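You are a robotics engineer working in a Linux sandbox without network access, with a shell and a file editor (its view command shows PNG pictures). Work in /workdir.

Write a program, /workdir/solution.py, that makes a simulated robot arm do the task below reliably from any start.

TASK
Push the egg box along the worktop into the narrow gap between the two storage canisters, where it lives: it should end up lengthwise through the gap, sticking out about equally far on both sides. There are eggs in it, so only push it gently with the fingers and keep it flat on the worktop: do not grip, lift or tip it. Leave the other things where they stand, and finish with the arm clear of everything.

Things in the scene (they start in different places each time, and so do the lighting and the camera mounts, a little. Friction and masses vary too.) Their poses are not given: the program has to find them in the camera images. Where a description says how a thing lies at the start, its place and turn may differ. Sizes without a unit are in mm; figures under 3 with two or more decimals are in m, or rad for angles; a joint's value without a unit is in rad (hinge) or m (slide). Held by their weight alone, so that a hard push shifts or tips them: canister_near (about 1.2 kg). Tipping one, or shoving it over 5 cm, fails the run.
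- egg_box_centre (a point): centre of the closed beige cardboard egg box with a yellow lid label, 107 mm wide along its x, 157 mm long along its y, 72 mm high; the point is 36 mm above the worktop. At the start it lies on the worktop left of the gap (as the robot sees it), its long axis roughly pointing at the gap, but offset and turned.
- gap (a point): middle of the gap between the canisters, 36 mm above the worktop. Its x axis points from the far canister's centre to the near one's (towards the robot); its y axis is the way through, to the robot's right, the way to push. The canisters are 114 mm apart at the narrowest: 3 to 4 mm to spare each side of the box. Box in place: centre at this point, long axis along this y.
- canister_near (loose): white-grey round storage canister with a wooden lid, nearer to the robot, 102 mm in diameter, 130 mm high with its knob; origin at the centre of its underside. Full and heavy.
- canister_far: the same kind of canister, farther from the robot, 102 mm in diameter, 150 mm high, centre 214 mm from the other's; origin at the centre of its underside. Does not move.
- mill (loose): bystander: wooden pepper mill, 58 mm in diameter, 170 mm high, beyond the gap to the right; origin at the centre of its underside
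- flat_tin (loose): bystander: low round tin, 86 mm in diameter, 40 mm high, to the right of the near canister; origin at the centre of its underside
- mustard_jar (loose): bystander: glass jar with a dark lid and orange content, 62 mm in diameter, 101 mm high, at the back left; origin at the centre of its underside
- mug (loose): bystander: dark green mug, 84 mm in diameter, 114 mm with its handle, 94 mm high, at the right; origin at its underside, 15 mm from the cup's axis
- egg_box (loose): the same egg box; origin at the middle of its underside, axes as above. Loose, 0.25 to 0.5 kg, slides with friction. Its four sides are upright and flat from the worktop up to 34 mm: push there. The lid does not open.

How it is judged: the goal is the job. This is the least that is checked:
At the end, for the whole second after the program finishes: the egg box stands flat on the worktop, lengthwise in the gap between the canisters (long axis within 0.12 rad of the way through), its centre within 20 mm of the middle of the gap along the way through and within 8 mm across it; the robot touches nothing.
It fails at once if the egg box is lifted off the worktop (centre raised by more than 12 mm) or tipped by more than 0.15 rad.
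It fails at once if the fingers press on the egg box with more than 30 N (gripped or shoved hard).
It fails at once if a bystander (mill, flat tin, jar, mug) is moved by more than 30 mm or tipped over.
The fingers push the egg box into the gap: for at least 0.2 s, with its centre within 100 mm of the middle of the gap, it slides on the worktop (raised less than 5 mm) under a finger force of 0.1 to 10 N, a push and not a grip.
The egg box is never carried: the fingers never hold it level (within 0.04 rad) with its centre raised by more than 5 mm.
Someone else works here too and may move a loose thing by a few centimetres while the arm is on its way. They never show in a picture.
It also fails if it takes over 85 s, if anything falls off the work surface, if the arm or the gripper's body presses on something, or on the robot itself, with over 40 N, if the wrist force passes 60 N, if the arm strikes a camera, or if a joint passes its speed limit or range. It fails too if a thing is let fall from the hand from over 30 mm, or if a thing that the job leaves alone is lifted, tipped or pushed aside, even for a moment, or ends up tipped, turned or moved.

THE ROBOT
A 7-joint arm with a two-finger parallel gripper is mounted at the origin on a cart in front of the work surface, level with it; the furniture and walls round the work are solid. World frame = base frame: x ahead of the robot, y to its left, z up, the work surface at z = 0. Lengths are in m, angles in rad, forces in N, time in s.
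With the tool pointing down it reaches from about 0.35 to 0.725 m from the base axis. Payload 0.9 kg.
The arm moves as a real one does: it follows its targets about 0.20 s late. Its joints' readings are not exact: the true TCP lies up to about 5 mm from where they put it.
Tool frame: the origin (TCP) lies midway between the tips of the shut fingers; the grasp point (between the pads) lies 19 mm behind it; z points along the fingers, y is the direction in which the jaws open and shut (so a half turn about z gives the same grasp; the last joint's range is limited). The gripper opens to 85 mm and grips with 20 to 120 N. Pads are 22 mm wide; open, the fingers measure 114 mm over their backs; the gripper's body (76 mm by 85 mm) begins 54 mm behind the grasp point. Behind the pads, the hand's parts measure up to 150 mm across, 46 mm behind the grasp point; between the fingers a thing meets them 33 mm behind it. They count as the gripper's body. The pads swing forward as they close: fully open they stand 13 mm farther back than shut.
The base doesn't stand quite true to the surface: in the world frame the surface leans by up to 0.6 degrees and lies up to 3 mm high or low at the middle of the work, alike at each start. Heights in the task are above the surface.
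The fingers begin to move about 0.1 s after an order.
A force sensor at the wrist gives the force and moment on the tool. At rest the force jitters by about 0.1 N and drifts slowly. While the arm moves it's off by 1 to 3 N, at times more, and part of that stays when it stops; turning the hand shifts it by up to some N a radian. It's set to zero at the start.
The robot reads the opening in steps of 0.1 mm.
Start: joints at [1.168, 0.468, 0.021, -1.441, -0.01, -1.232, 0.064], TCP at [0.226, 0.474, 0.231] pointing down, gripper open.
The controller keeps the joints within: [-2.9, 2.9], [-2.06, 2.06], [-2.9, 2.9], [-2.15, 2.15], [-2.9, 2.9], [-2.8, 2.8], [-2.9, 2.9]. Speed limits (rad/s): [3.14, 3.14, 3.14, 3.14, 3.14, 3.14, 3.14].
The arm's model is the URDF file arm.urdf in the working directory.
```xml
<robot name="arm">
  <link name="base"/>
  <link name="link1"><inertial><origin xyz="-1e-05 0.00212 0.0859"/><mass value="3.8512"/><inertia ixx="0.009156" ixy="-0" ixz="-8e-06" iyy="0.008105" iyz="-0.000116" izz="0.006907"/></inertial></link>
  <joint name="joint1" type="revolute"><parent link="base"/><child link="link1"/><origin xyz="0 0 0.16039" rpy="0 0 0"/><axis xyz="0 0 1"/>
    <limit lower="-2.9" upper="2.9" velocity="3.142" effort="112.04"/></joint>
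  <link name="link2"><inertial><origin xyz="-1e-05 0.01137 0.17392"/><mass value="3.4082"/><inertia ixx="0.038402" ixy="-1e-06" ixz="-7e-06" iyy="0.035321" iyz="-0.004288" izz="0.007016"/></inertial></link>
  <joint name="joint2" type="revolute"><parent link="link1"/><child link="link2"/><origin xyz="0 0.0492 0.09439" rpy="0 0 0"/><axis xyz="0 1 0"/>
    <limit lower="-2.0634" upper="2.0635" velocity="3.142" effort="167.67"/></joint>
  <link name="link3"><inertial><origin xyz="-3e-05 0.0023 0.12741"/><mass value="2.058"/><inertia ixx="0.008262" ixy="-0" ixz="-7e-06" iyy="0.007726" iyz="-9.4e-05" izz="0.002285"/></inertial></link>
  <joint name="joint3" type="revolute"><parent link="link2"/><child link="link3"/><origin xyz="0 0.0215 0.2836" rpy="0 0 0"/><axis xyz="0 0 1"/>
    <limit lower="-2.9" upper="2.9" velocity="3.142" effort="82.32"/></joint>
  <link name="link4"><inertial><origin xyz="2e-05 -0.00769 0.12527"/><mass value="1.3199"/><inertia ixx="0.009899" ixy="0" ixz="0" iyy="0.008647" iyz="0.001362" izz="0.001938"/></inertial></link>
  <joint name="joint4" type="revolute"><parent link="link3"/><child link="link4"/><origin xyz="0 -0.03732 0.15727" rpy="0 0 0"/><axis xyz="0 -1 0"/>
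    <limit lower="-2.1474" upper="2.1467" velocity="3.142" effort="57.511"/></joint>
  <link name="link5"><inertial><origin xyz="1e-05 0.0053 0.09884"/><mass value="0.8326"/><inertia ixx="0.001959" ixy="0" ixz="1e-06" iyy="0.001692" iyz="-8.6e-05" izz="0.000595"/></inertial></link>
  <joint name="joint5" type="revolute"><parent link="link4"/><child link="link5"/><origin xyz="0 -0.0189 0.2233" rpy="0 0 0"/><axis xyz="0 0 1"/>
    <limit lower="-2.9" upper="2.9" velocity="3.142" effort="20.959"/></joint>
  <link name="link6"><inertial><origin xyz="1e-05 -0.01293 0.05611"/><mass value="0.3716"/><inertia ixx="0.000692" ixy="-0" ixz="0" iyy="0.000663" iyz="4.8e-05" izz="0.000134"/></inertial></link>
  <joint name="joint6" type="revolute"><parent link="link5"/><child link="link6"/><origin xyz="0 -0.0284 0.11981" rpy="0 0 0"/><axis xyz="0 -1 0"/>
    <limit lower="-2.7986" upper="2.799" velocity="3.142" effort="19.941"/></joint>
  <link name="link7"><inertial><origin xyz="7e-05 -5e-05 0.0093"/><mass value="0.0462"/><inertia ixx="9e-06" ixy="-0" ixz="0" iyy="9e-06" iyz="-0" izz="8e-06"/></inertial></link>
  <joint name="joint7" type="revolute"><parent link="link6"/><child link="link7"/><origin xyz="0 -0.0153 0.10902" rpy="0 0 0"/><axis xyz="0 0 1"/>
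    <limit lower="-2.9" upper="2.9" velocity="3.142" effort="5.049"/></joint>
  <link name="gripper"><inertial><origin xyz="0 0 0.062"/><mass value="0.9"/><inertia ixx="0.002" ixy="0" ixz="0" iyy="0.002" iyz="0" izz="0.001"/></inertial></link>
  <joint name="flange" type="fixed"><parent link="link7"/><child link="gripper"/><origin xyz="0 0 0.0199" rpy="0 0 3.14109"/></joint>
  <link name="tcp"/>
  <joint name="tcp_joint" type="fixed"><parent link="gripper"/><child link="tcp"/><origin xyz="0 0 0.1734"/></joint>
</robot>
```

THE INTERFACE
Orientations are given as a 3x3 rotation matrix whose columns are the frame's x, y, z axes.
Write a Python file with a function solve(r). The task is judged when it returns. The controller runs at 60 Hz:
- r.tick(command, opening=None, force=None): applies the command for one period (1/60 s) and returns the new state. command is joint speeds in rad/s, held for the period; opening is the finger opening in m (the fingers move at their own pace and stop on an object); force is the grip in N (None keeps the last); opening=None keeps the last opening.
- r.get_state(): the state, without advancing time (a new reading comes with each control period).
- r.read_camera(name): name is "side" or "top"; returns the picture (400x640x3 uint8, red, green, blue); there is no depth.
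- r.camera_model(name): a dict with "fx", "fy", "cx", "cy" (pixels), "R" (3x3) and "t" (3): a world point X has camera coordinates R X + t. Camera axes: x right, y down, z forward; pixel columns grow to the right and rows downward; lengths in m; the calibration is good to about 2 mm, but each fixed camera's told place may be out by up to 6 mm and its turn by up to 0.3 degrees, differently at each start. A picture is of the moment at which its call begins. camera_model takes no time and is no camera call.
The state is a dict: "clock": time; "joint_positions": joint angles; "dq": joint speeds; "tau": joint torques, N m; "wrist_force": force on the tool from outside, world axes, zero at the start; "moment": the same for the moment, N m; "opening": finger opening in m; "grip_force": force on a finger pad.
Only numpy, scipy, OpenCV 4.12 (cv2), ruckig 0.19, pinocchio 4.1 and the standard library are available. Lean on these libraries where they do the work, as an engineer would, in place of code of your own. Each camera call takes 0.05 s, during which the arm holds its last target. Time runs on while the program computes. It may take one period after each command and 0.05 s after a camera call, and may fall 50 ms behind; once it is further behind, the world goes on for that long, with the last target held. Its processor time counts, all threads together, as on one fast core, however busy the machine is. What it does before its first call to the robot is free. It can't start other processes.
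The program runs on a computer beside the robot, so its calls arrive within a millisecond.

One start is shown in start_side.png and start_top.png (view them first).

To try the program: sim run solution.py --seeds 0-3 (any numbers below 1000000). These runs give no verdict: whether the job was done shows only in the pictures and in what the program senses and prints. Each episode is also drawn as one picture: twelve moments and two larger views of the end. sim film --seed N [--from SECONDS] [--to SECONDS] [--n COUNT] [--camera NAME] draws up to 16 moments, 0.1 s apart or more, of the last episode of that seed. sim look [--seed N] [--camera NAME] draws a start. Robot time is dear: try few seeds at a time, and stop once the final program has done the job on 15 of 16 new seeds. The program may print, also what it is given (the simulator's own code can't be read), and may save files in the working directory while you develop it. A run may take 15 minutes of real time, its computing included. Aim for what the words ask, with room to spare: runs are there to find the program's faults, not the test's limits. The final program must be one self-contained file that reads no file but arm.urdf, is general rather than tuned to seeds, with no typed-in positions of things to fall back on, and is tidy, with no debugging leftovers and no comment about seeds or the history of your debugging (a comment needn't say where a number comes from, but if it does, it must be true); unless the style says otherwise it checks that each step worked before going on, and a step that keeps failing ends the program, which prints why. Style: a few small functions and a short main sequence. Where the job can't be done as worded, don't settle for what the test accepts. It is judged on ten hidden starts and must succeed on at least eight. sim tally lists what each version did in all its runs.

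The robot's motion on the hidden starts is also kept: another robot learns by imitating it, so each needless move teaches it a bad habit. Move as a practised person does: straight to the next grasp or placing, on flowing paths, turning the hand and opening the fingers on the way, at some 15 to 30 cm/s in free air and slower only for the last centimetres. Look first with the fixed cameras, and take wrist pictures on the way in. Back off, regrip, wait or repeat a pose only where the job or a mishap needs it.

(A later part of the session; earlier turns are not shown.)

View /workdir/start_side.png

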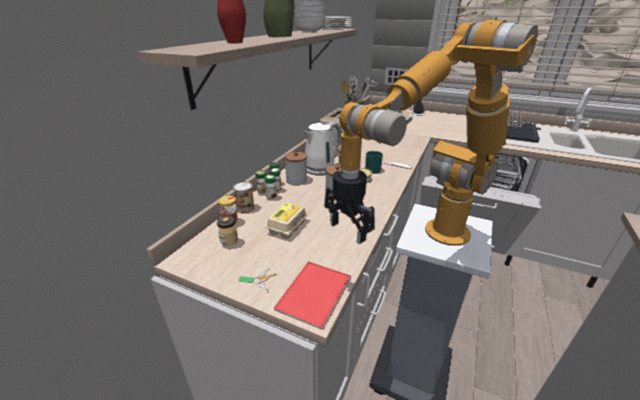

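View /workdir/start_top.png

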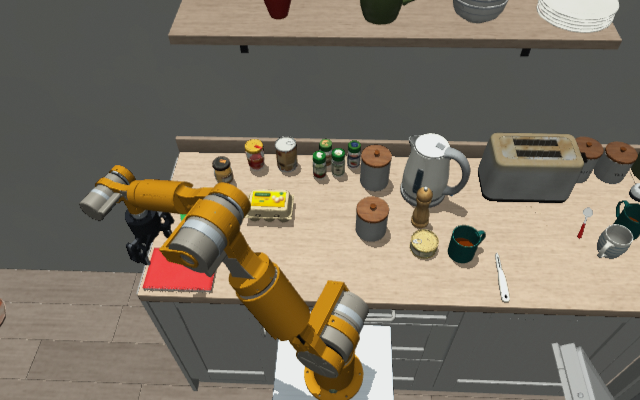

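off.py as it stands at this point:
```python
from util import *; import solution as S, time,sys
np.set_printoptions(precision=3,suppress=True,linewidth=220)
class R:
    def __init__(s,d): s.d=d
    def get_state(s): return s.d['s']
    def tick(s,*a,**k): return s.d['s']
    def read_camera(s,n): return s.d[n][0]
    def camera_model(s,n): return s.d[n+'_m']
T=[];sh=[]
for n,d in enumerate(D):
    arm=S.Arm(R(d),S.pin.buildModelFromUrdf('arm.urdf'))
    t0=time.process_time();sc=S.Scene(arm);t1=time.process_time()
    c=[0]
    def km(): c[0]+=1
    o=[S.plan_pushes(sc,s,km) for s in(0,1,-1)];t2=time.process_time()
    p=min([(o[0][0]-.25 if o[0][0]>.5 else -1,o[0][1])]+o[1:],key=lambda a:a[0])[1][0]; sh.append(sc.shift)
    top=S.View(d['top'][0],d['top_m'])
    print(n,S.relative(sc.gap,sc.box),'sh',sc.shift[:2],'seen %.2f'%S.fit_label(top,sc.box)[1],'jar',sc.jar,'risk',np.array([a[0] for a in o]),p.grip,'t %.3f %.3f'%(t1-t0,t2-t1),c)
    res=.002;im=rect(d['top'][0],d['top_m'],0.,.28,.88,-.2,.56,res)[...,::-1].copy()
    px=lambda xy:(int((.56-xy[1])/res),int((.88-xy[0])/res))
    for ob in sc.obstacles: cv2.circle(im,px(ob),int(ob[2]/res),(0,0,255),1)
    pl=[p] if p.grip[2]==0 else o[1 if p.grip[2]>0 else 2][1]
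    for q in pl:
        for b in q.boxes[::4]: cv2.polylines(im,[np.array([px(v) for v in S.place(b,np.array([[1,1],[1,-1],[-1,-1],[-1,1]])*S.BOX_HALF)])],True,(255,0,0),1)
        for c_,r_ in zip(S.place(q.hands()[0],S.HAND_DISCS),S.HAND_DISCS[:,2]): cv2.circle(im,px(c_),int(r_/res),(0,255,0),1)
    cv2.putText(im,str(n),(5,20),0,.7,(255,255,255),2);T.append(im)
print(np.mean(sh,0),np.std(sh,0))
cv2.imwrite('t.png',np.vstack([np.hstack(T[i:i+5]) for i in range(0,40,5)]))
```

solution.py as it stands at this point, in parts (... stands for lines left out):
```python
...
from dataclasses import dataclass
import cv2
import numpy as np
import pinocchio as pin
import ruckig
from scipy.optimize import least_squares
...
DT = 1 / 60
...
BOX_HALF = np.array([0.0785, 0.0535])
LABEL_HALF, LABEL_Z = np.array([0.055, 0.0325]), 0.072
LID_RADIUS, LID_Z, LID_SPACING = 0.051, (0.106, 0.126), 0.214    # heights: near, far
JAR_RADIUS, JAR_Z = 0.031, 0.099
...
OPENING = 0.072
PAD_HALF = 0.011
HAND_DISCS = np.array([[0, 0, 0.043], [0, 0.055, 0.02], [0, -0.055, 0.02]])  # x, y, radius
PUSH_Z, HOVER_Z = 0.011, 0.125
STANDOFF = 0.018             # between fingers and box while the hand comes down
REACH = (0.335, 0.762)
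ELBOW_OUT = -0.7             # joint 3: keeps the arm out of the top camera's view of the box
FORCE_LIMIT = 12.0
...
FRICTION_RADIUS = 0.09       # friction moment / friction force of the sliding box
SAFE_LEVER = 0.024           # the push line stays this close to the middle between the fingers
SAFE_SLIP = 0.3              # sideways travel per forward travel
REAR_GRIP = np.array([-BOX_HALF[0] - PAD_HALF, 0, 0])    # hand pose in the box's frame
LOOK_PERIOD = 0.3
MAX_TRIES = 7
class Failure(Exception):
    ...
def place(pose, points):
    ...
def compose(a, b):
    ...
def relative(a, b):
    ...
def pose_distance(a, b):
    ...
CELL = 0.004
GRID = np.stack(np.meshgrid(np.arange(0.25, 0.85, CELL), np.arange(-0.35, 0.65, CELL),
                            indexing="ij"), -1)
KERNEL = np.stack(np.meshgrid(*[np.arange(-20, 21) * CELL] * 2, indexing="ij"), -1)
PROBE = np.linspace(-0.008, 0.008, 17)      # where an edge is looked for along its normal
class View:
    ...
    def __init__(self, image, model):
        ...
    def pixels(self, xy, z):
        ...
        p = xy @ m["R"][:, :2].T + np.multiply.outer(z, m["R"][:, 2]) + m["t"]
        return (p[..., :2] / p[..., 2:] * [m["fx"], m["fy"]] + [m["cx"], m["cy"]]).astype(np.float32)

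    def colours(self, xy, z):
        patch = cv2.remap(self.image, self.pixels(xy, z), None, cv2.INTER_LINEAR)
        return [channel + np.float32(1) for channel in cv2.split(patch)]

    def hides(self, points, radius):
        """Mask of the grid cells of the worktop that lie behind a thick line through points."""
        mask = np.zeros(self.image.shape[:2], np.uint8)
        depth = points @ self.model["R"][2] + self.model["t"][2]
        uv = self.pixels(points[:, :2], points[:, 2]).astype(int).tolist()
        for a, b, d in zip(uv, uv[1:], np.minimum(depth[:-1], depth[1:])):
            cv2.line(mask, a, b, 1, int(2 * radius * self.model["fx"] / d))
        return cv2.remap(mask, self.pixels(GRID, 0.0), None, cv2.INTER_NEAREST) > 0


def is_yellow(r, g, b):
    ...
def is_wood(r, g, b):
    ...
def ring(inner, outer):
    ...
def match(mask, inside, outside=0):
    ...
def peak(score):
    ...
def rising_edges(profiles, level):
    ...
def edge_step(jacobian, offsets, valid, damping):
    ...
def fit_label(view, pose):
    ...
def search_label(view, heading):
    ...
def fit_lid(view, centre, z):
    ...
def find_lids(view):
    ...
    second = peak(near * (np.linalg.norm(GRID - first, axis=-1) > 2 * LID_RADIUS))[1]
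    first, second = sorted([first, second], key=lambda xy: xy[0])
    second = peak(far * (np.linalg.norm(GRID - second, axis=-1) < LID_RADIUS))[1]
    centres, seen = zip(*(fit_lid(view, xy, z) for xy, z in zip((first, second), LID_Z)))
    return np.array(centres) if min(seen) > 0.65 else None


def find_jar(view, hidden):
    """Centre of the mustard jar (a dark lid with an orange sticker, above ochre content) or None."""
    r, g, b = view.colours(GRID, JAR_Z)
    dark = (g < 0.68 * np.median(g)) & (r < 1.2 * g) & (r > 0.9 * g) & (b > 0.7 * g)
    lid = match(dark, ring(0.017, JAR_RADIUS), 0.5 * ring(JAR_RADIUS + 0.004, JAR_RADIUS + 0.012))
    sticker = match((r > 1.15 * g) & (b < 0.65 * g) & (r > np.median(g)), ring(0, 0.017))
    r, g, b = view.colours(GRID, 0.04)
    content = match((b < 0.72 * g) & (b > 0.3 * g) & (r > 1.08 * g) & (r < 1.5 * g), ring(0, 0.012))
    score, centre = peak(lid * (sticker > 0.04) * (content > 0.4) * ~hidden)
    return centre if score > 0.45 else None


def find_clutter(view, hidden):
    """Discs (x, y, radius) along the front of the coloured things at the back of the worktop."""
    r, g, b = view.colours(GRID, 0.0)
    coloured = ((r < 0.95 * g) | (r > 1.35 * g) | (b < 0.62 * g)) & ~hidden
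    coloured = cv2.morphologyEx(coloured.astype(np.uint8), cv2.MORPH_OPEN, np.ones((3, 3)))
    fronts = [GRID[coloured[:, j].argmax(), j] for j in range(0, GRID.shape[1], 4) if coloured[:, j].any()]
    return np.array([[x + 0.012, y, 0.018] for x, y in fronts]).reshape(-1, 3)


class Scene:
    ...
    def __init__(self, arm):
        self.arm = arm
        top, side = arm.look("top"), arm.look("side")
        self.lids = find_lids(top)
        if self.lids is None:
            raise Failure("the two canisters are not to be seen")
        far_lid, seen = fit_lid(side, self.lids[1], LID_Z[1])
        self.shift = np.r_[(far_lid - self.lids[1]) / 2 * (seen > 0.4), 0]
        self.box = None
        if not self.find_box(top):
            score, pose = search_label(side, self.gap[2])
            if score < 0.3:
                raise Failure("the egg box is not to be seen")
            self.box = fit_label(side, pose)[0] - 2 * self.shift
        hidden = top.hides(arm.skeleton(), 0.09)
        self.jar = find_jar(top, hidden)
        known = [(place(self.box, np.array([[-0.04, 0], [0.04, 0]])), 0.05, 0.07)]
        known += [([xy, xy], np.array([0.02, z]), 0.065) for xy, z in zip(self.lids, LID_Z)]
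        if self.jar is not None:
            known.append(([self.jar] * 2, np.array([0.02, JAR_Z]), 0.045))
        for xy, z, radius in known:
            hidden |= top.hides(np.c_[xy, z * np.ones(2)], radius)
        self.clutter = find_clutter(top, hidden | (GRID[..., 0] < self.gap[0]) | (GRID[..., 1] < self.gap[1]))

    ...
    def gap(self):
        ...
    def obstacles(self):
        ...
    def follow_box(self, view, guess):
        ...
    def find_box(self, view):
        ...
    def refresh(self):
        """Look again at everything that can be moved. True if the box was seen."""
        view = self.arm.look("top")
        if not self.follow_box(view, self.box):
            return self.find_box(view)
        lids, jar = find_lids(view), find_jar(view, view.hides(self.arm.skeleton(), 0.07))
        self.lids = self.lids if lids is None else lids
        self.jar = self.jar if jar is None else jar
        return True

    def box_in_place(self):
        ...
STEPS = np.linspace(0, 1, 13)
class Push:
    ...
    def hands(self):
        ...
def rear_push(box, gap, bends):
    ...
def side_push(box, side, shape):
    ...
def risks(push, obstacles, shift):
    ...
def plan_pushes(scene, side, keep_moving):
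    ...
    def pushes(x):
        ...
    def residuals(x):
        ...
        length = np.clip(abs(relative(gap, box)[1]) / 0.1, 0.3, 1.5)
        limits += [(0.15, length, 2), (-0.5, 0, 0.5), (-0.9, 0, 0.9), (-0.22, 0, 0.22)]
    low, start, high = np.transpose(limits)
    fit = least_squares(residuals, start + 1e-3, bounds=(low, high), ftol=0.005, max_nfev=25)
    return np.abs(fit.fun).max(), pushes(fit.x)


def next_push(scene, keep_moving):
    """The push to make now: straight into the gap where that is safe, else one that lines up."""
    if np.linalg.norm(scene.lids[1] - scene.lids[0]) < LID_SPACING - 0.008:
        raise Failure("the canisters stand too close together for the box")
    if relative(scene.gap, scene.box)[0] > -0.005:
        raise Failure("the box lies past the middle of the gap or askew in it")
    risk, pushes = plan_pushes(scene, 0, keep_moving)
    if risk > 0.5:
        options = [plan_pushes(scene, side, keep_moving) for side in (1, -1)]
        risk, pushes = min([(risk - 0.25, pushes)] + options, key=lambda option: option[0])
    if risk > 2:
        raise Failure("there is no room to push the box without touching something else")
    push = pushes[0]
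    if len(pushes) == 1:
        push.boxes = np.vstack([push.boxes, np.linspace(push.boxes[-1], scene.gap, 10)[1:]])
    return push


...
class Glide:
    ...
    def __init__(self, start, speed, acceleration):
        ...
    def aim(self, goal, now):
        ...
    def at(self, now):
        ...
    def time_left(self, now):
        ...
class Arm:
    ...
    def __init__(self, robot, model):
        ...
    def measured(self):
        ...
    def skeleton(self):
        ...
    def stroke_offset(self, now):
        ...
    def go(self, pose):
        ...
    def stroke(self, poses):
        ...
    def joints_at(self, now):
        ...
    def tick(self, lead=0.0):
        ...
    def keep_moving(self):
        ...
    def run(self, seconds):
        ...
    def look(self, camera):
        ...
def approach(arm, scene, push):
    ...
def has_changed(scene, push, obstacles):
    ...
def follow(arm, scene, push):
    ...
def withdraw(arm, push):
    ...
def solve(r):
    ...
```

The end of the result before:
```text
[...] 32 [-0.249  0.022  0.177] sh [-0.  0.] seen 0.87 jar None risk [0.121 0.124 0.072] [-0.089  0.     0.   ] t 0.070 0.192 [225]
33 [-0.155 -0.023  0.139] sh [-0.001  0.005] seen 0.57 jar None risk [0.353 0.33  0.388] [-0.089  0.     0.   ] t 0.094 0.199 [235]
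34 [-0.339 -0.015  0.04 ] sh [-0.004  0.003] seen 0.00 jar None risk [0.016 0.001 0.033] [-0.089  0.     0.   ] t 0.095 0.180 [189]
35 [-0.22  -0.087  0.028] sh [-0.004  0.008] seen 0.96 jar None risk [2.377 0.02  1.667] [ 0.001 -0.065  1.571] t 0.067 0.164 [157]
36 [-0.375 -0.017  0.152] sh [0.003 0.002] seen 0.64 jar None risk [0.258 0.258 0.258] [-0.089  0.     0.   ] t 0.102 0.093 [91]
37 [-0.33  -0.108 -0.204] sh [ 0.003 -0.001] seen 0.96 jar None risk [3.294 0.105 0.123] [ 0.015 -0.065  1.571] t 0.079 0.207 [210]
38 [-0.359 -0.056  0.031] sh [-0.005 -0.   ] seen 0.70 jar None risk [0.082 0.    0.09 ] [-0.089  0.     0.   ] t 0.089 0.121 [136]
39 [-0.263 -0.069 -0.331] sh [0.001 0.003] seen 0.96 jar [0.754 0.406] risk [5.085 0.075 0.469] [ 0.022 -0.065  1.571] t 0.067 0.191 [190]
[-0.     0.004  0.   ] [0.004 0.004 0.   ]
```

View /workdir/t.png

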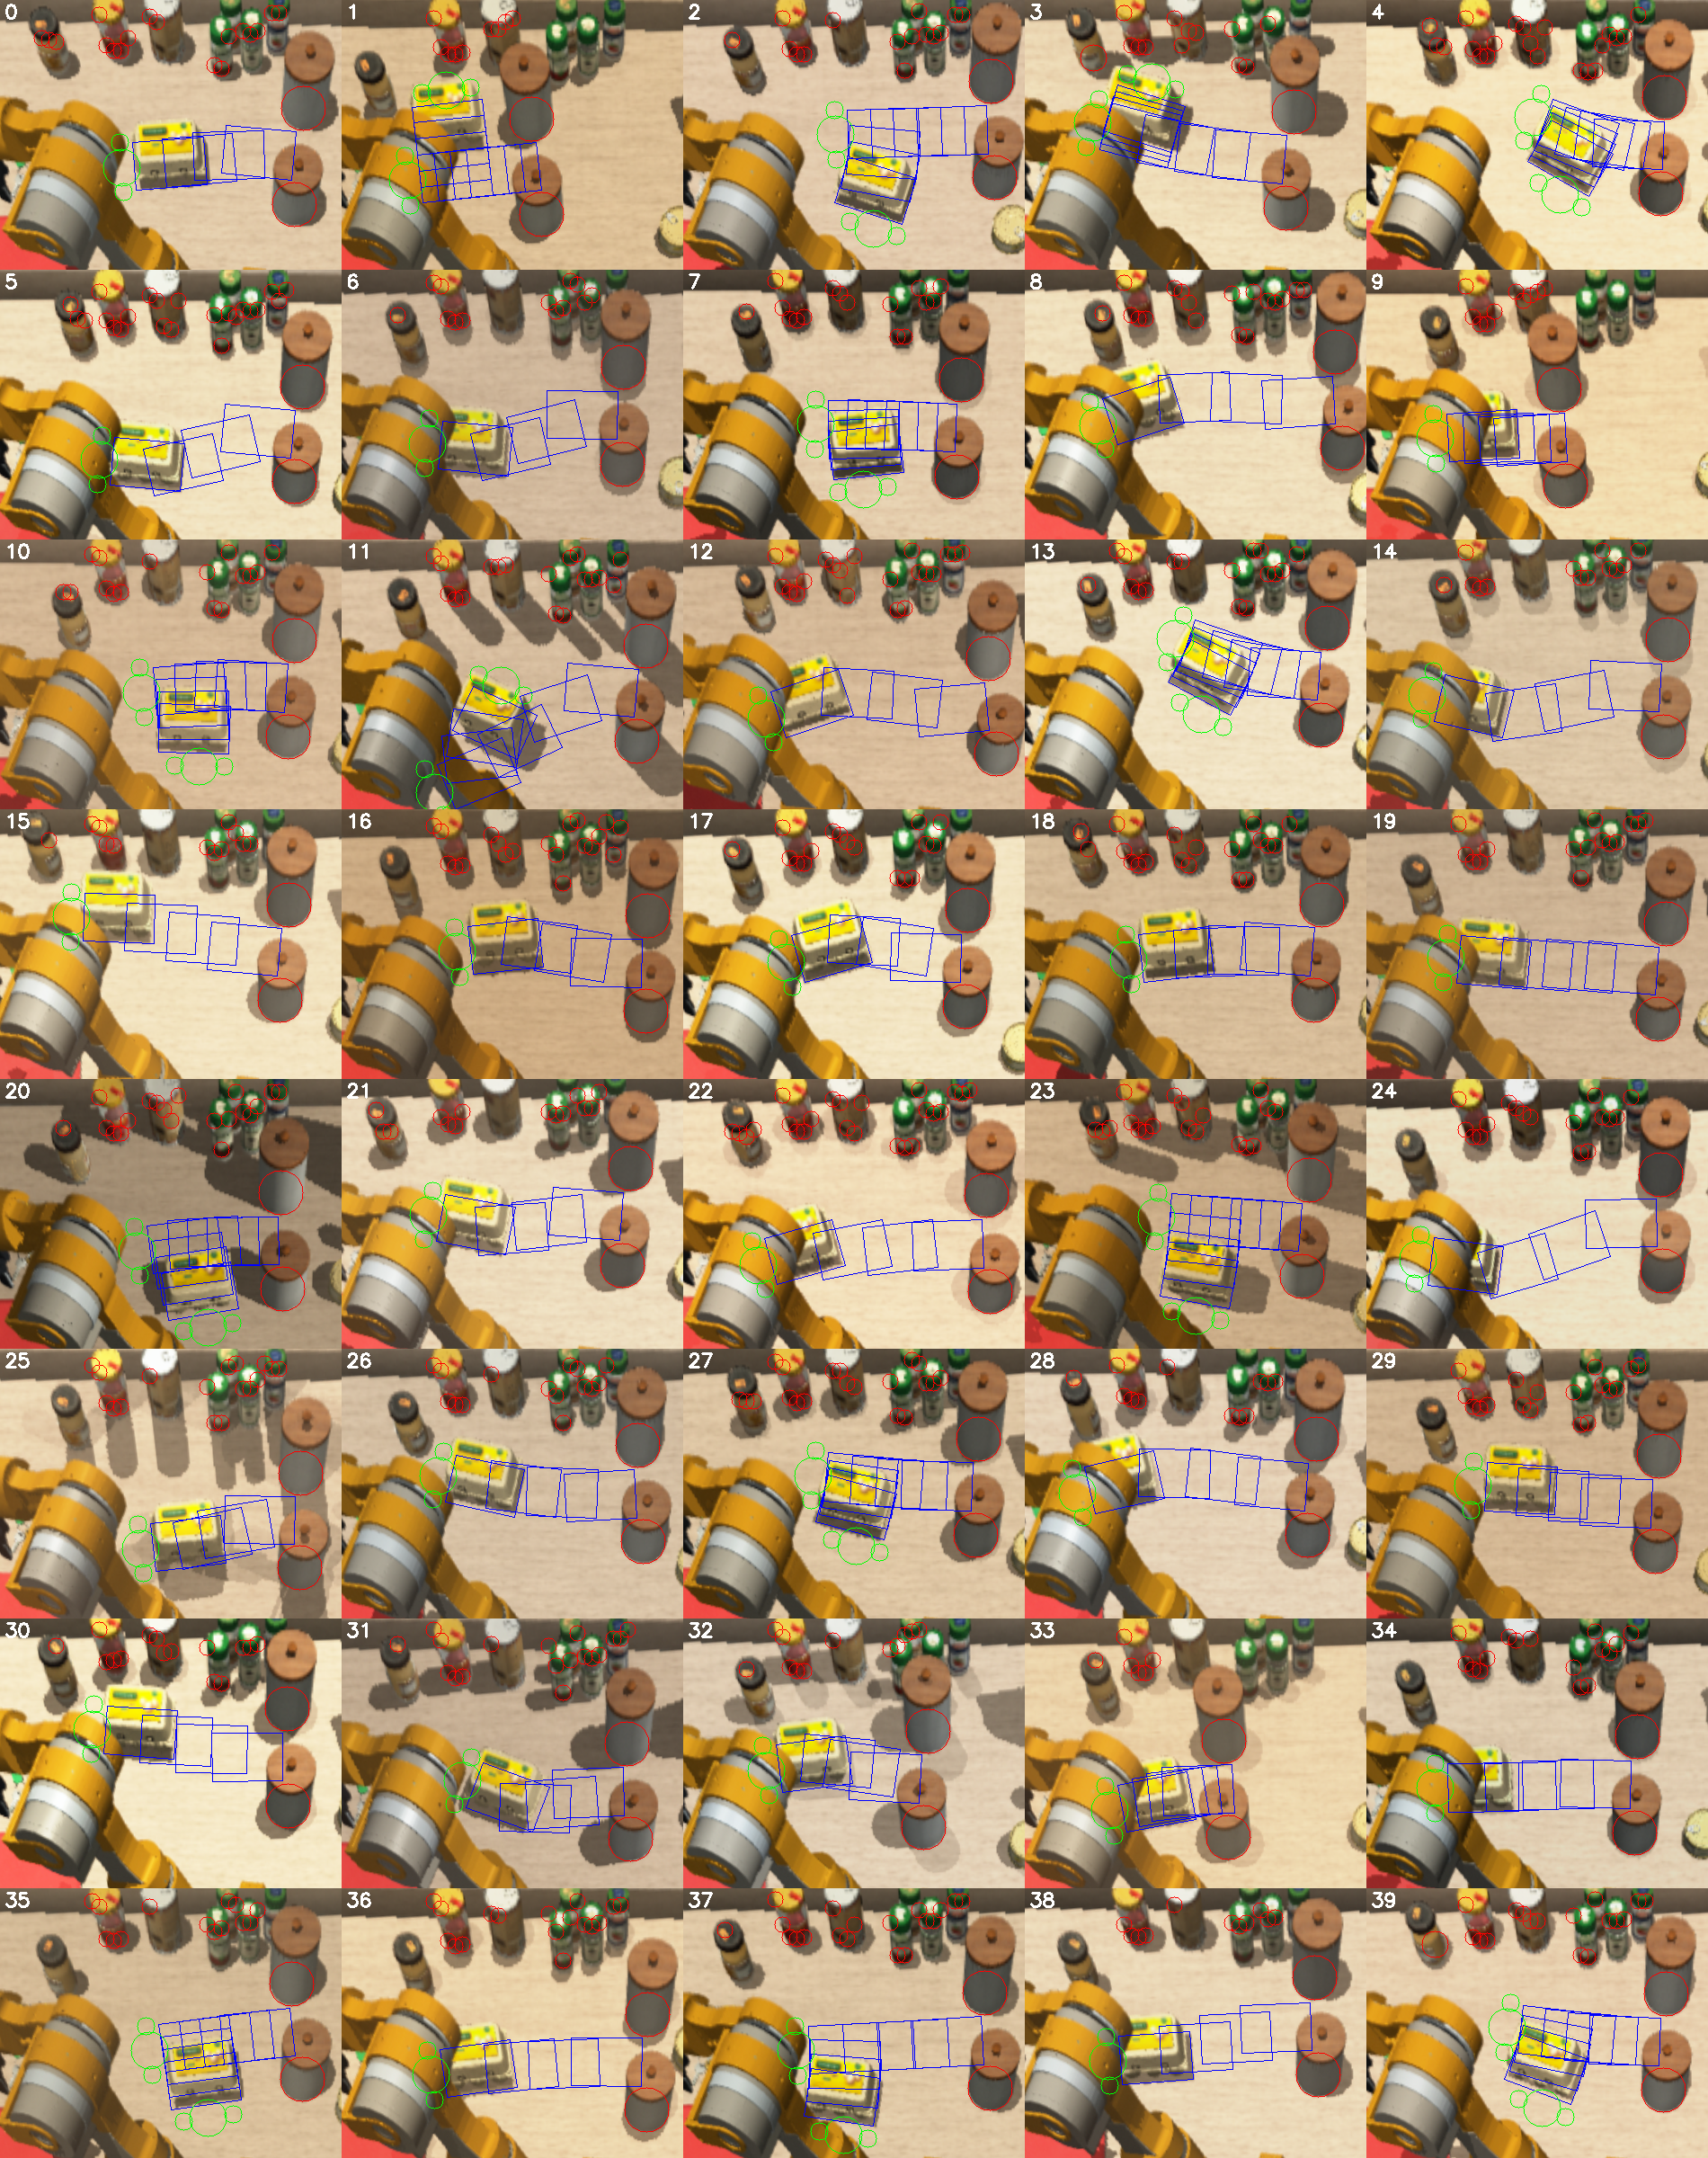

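```bash
cd /workdir; python - <<'E'
s=open('solution.py').read()
def rep(a,b):
    global s
    assert a in s,a
    s=s.replace(a,b)
rep('''def hides(self, points, radius):
        """Mask of the grid cells of the worktop that lie behind a thick line through points."""''','''def hides(self, points, radius, z=0.0):
        """Mask of the grid cells at height z that lie behind a thick line through the points."""''')
rep("self.pixels(GRID, 0.0)","self.pixels(GRID, z)")
rep("def find_jar(view, hidden)","def find_jar(view, skeleton)")
rep("(content > 0.4) * ~hidden)","(content > 0.4) * ~view.hides(skeleton, 0.06, JAR_Z))")
rep("""        hidden = top.hides(arm.skeleton(), 0.09)
        self.jar = find_jar(top, hidden)
""","""        self.jar = find_jar(top, arm.skeleton())
        hidden = top.hides(arm.skeleton(), 0.07)
""")
rep("find_jar(view, view.hides(self.arm.skeleton(), 0.07))","find_jar(view, self.arm.skeleton())")
rep("0.05, 0.07)]","0.045, 0.065)]")
rep("(b < 0.62 * g)) & ~hidden","(b < (np.median(b / g) - 0.13) * g)) & ~hidden")
rep("""        options = [plan_pushes(scene, side, keep_moving) for side in (1, -1)]
        risk, pushes = min([(risk - 0.25, pushes)] + options, key=lambda option: option[0])
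""","""        options = [(risk, pushes)] + [plan_pushes(scene, side, keep_moving) for side in (1, -1)]
        risk, pushes = min(options, key=lambda option: option[0] + effort(option[1]))
""")
rep('''def next_push''','''def effort(pushes):
    """What the number and the length of the pushes weigh against risk."""
    return sum(0.2 + 2 * pose_distance(push.boxes[0], push.boxes[-1]) for push in pushes)


def next_push''')
open('solution.py','w').write(s)
s=open('off.py').read()
rep("p=min([(o[0][0]-.25 if o[0][0]>.5 else -1,o[0][1])]+o[1:],key=lambda a:a[0])[1][0];","p=o[0][1][0] if o[0][0]<.5 else min(o,key=lambda a:a[0]+S.effort(a[1]))[1][0];")
open('off.py','w').write(s)
E
OMP_NUM_THREADS=1 python off.py | cut -c1-150
```

View /workdir/t.png

```text
0 [-0.284 -0.044  0.173] sh [-0.006  0.014] seen 0.96 jar [0.738 0.43 ] risk [0.14 0.14 0.14] [-0.089  0.     0.   ] t 0.128 0.188 [185]
1 [-0.181  0.108  0.005] sh [ 0.003 -0.001] seen 0.84 jar [0.646 0.466] risk [5.414 5.384 0.542] [ 0.     0.065 -1.571] t 0.086 0.116 [113]
2 [-0.265 -0.127 -0.338] sh [0.001 0.001] seen 0.96 jar [0.694 0.406] risk [8.982 0.063 1.371] [ 0.021 -0.065  1.571] t 0.085 0.207 [190]
3 [-0.329  0.066 -0.225] sh [-0.004  0.011] seen 0.96 jar [0.738 0.406] risk [2.172 2.266 0.019] [-0.01   0.065 -1.571] t 0.085 0.167 [164]
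4 [-0.204 -0.035 -0.474] sh [0.002 0.006] seen 0.96 jar [0.718 0.386] risk [7.29  0.451 1.027] [ 0.021 -0.065  1.571] t 0.084 0.163 [168]
5 [-0.328 -0.095 -0.007] sh [0.005 0.011] seen 0.81 jar [0.71  0.374] risk [0.4 0.4 0.4] [-0.089  0.     0.   ] t 0.079 0.168 [213]
6 [-0.327 -0.077 -0.086] sh [-0.002  0.003] seen 0.66 jar [0.682 0.398] risk [0.126 0.    0.122] [-0.089  0.     0.   ] t 0.110 0.256 [273]
7 [-0.204 -0.062  0.155] sh [-0.002  0.003] seen 0.96 jar [0.678 0.39 ] risk [0.55  0.098 0.569] [-0.015 -0.065  1.571] t 0.082 0.201 [206]
8 [-0.435  0.006  0.247] sh [-0.  0.] seen 0.59 jar [0.682 0.366] risk [0.103 0.108 1.768] [-0.089  0.     0.   ] t 0.087 0.192 [213]
9 [-0.175  0.016 -0.014] sh [ 0.001 -0.002] seen 0.31 jar [0.674 0.378] risk [0.432 0.511 0.425] [-0.089  0.     0.   ] t 0.103 0.217 [241]
10 [-0.209 -0.104  0.04 ] sh [-0.002  0.009] seen 0.96 jar [0.658 0.382] risk [3.491 0.184 1.181] [ 0.013 -0.065  1.571] t 0.077 0.168 [168]
11 [-0.318 -0.095 -0.336] sh [0.012 0.003] seen 0.96 jar [0.666 0.394] risk [4.904 0.314 0.314] [ 0.022 -0.065  1.571] t 0.079 0.189 [175]
12 [-0.399  0.042  0.223] sh [0.002 0.002] seen 0.66 jar [0.698 0.382] risk [0.155 0.155 0.155] [-0.089  0.     0.   ] t 0.069 0.216 [230]
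13 [-0.253 -0.018 -0.436] sh [0.001 0.005] seen 0.96 jar [0.678 0.382] risk [3.889 0.041 0.123] [ 0.022 -0.065  1.571] t 0.082 0.329 [277]
14 [-0.424 -0.059 -0.192] sh [-0.006  0.004] seen 0.31 jar [0.686 0.358] risk [0.12  0.017 0.12 ] [-0.089  0.     0.   ] t 0.100 0.294 [293]
15 [-0.373  0.044  0.061] sh [-0.002  0.004] seen 0.96 jar [0.754 0.442] risk [0.165 0.218 1.057] [-0.089  0.     0.   ] t 0.082 0.166 [146]
16 [-0.315  0.031  0.13 ] sh [ 0.004 -0.001] seen 0.71 jar [0.678 0.418] risk [0.191 0.191 0.191] [-0.089  0.     0.   ] t 0.084 0.191 [195]
17 [-0.299  0.014  0.301] sh [0.002 0.003] seen 0.96 jar [0.69 0.41] risk [0.121 0.121 0.023] [-0.089  0.     0.   ] t 0.082 0.236 [275]
18 [-0.312 -0.03   0.194] sh [0.001 0.006] seen 0.96 jar [0.738 0.41 ] risk [0.248 0.248 0.248] [-0.089  0.     0.   ] t 0.073 0.084 [82]
19 [-0.375 -0.012 -0.009] sh [0.002 0.002] seen 0.71 jar [0.658 0.418] risk [0.207 0.422 0.207] [-0.089  0.     0.   ] t 0.079 0.205 [211]
20 [-0.184 -0.109  0.153] sh [0.003 0.003] seen 0.94 jar [0.674 0.382] risk [4.737 0.215 2.661] [ 0.005 -0.065  1.571] t 0.082 0.193 [181]
21 [-0.333 -0.043 -0.11 ] sh [-0.011  0.005] seen 0.91 jar [0.71  0.442] risk [0.12 0.   0.12] [-0.089  0.     0.   ] t 0.079 0.321 [324]
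22 [-0.409 -0.002  0.234] sh [-0.002  0.008] seen 0.00 jar [0.714 0.41 ] risk [0.117 0.074 0.018] [-0.089  0.     0.   ] t 0.102 0.183 [172]
23 [-0.227 -0.131 -0.102] sh [-0.001  0.011] seen 0.81 jar [0.714 0.374] risk [6.155 0.024 2.41 ] [ 0.008 -0.065  1.571] t 0.076 0.197 [194]
24 [-0.438 -0.088 -0.149] sh [ 0.006 -0.004] seen 0.21 jar [0.646 0.43 ] risk [0.252 0.252 0.252] [-0.089  0.     0.   ] t 0.099 0.242 [250]
25 [-0.248 -0.054  0.127] sh [0.002 0.004] seen 0.96 jar None risk [0.385 0.385 0.385] [-0.089  0.     0.   ] t 0.068 0.200 [204]
26 [-0.344  0.036 -0.27 ] sh [0.002 0.007] seen 0.96 jar [0.662 0.39 ] risk [1.17  1.08  0.119] [-0.022  0.065 -1.571] t 0.083 0.239 [218]
27 [-0.268 -0.052 -0.241] sh [-0.008  0.006] seen 0.96 jar [0.718 0.398] risk [2.734 0.018 0.123] [ 0.022 -0.065  1.571] t 0.070 0.191 [212]
28 [-0.416 -0.025  0.311] sh [-0.003  0.003] seen 0.00 jar [0.702 0.418] risk [0.064 0.103 1.235] [-0.089  0.     0.   ] t 0.098 0.158 [204]
29 [-0.304  0.023 -0.024] sh [0.    0.009] seen 0.94 jar [0.654 0.386] risk [0.313 0.313 0.313] [-0.089  0.     0.   ] t 0.072 0.111 [113]
30 [-0.327  0.056 -0.07 ] sh [-0.007  0.   ] seen 0.96 jar [0.718 0.41 ] risk [0.093 0.139 0.   ] [-0.089  0.     0.   ] t 0.066 0.164 [190]
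31 [-0.27  -0.004 -0.39 ] sh [0.008 0.005] seen 0.96 jar [0.718 0.41 ] risk [0.287 0.287 0.287] [-0.089  0.     0.   ] t 0.078 0.231 [261]
32 [-0.249  0.022  0.177] sh [-0.  0.] seen 0.87 jar [0.67  0.382] risk [0.121 0.964 0.072] [-0.089  0.     0.   ] t 0.077 0.208 [235]
33 [-0.155 -0.023  0.139] sh [-0.001  0.005] seen 0.57 jar [0.686 0.37 ] risk [0.353 0.33  0.388] [-0.089  0.     0.   ] t 0.104 0.182 [235]
34 [-0.339 -0.015  0.04 ] sh [-0.004  0.003] seen 0.00 jar [0.662 0.434] risk [0.016 0.001 0.033] [-0.089  0.     0.   ] t 0.094 0.169 [189]
35 [-0.22  -0.087  0.028] sh [-0.004  0.008] seen 0.96 jar [0.658 0.414] risk [2.377 0.02  1.667] [ 0.001 -0.065  1.571] t 0.074 0.159 [157]
36 [-0.375 -0.017  0.152] sh [0.003 0.002] seen 0.64 jar [0.658 0.378] risk [0.258 0.258 0.258] [-0.089  0.     0.   ] t 0.102 0.081 [91]
37 [-0.33  -0.108 -0.204] sh [ 0.003 -0.001] seen 0.96 jar [0.69 0.43] risk [3.294 0.105 0.123] [ 0.015 -0.065  1.571] t 0.082 0.213 [210]
38 [-0.359 -0.056  0.031] sh [-0.005 -0.   ] seen 0.70 jar [0.658 0.418] risk [0.082 0.002 0.09 ] [-0.089  0.     0.   ] t 0.098 0.151 [179]
39 [-0.263 -0.069 -0.331] sh [0.001 0.003] seen 0.96 jar [0.73 0.41] risk [5.085 0.075 0.469] [ 0.022 -0.065  1.571] t 0.071 0.193 [190]
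[-0.     0.004  0.   ] [0.004 0.004 0.   ]
```

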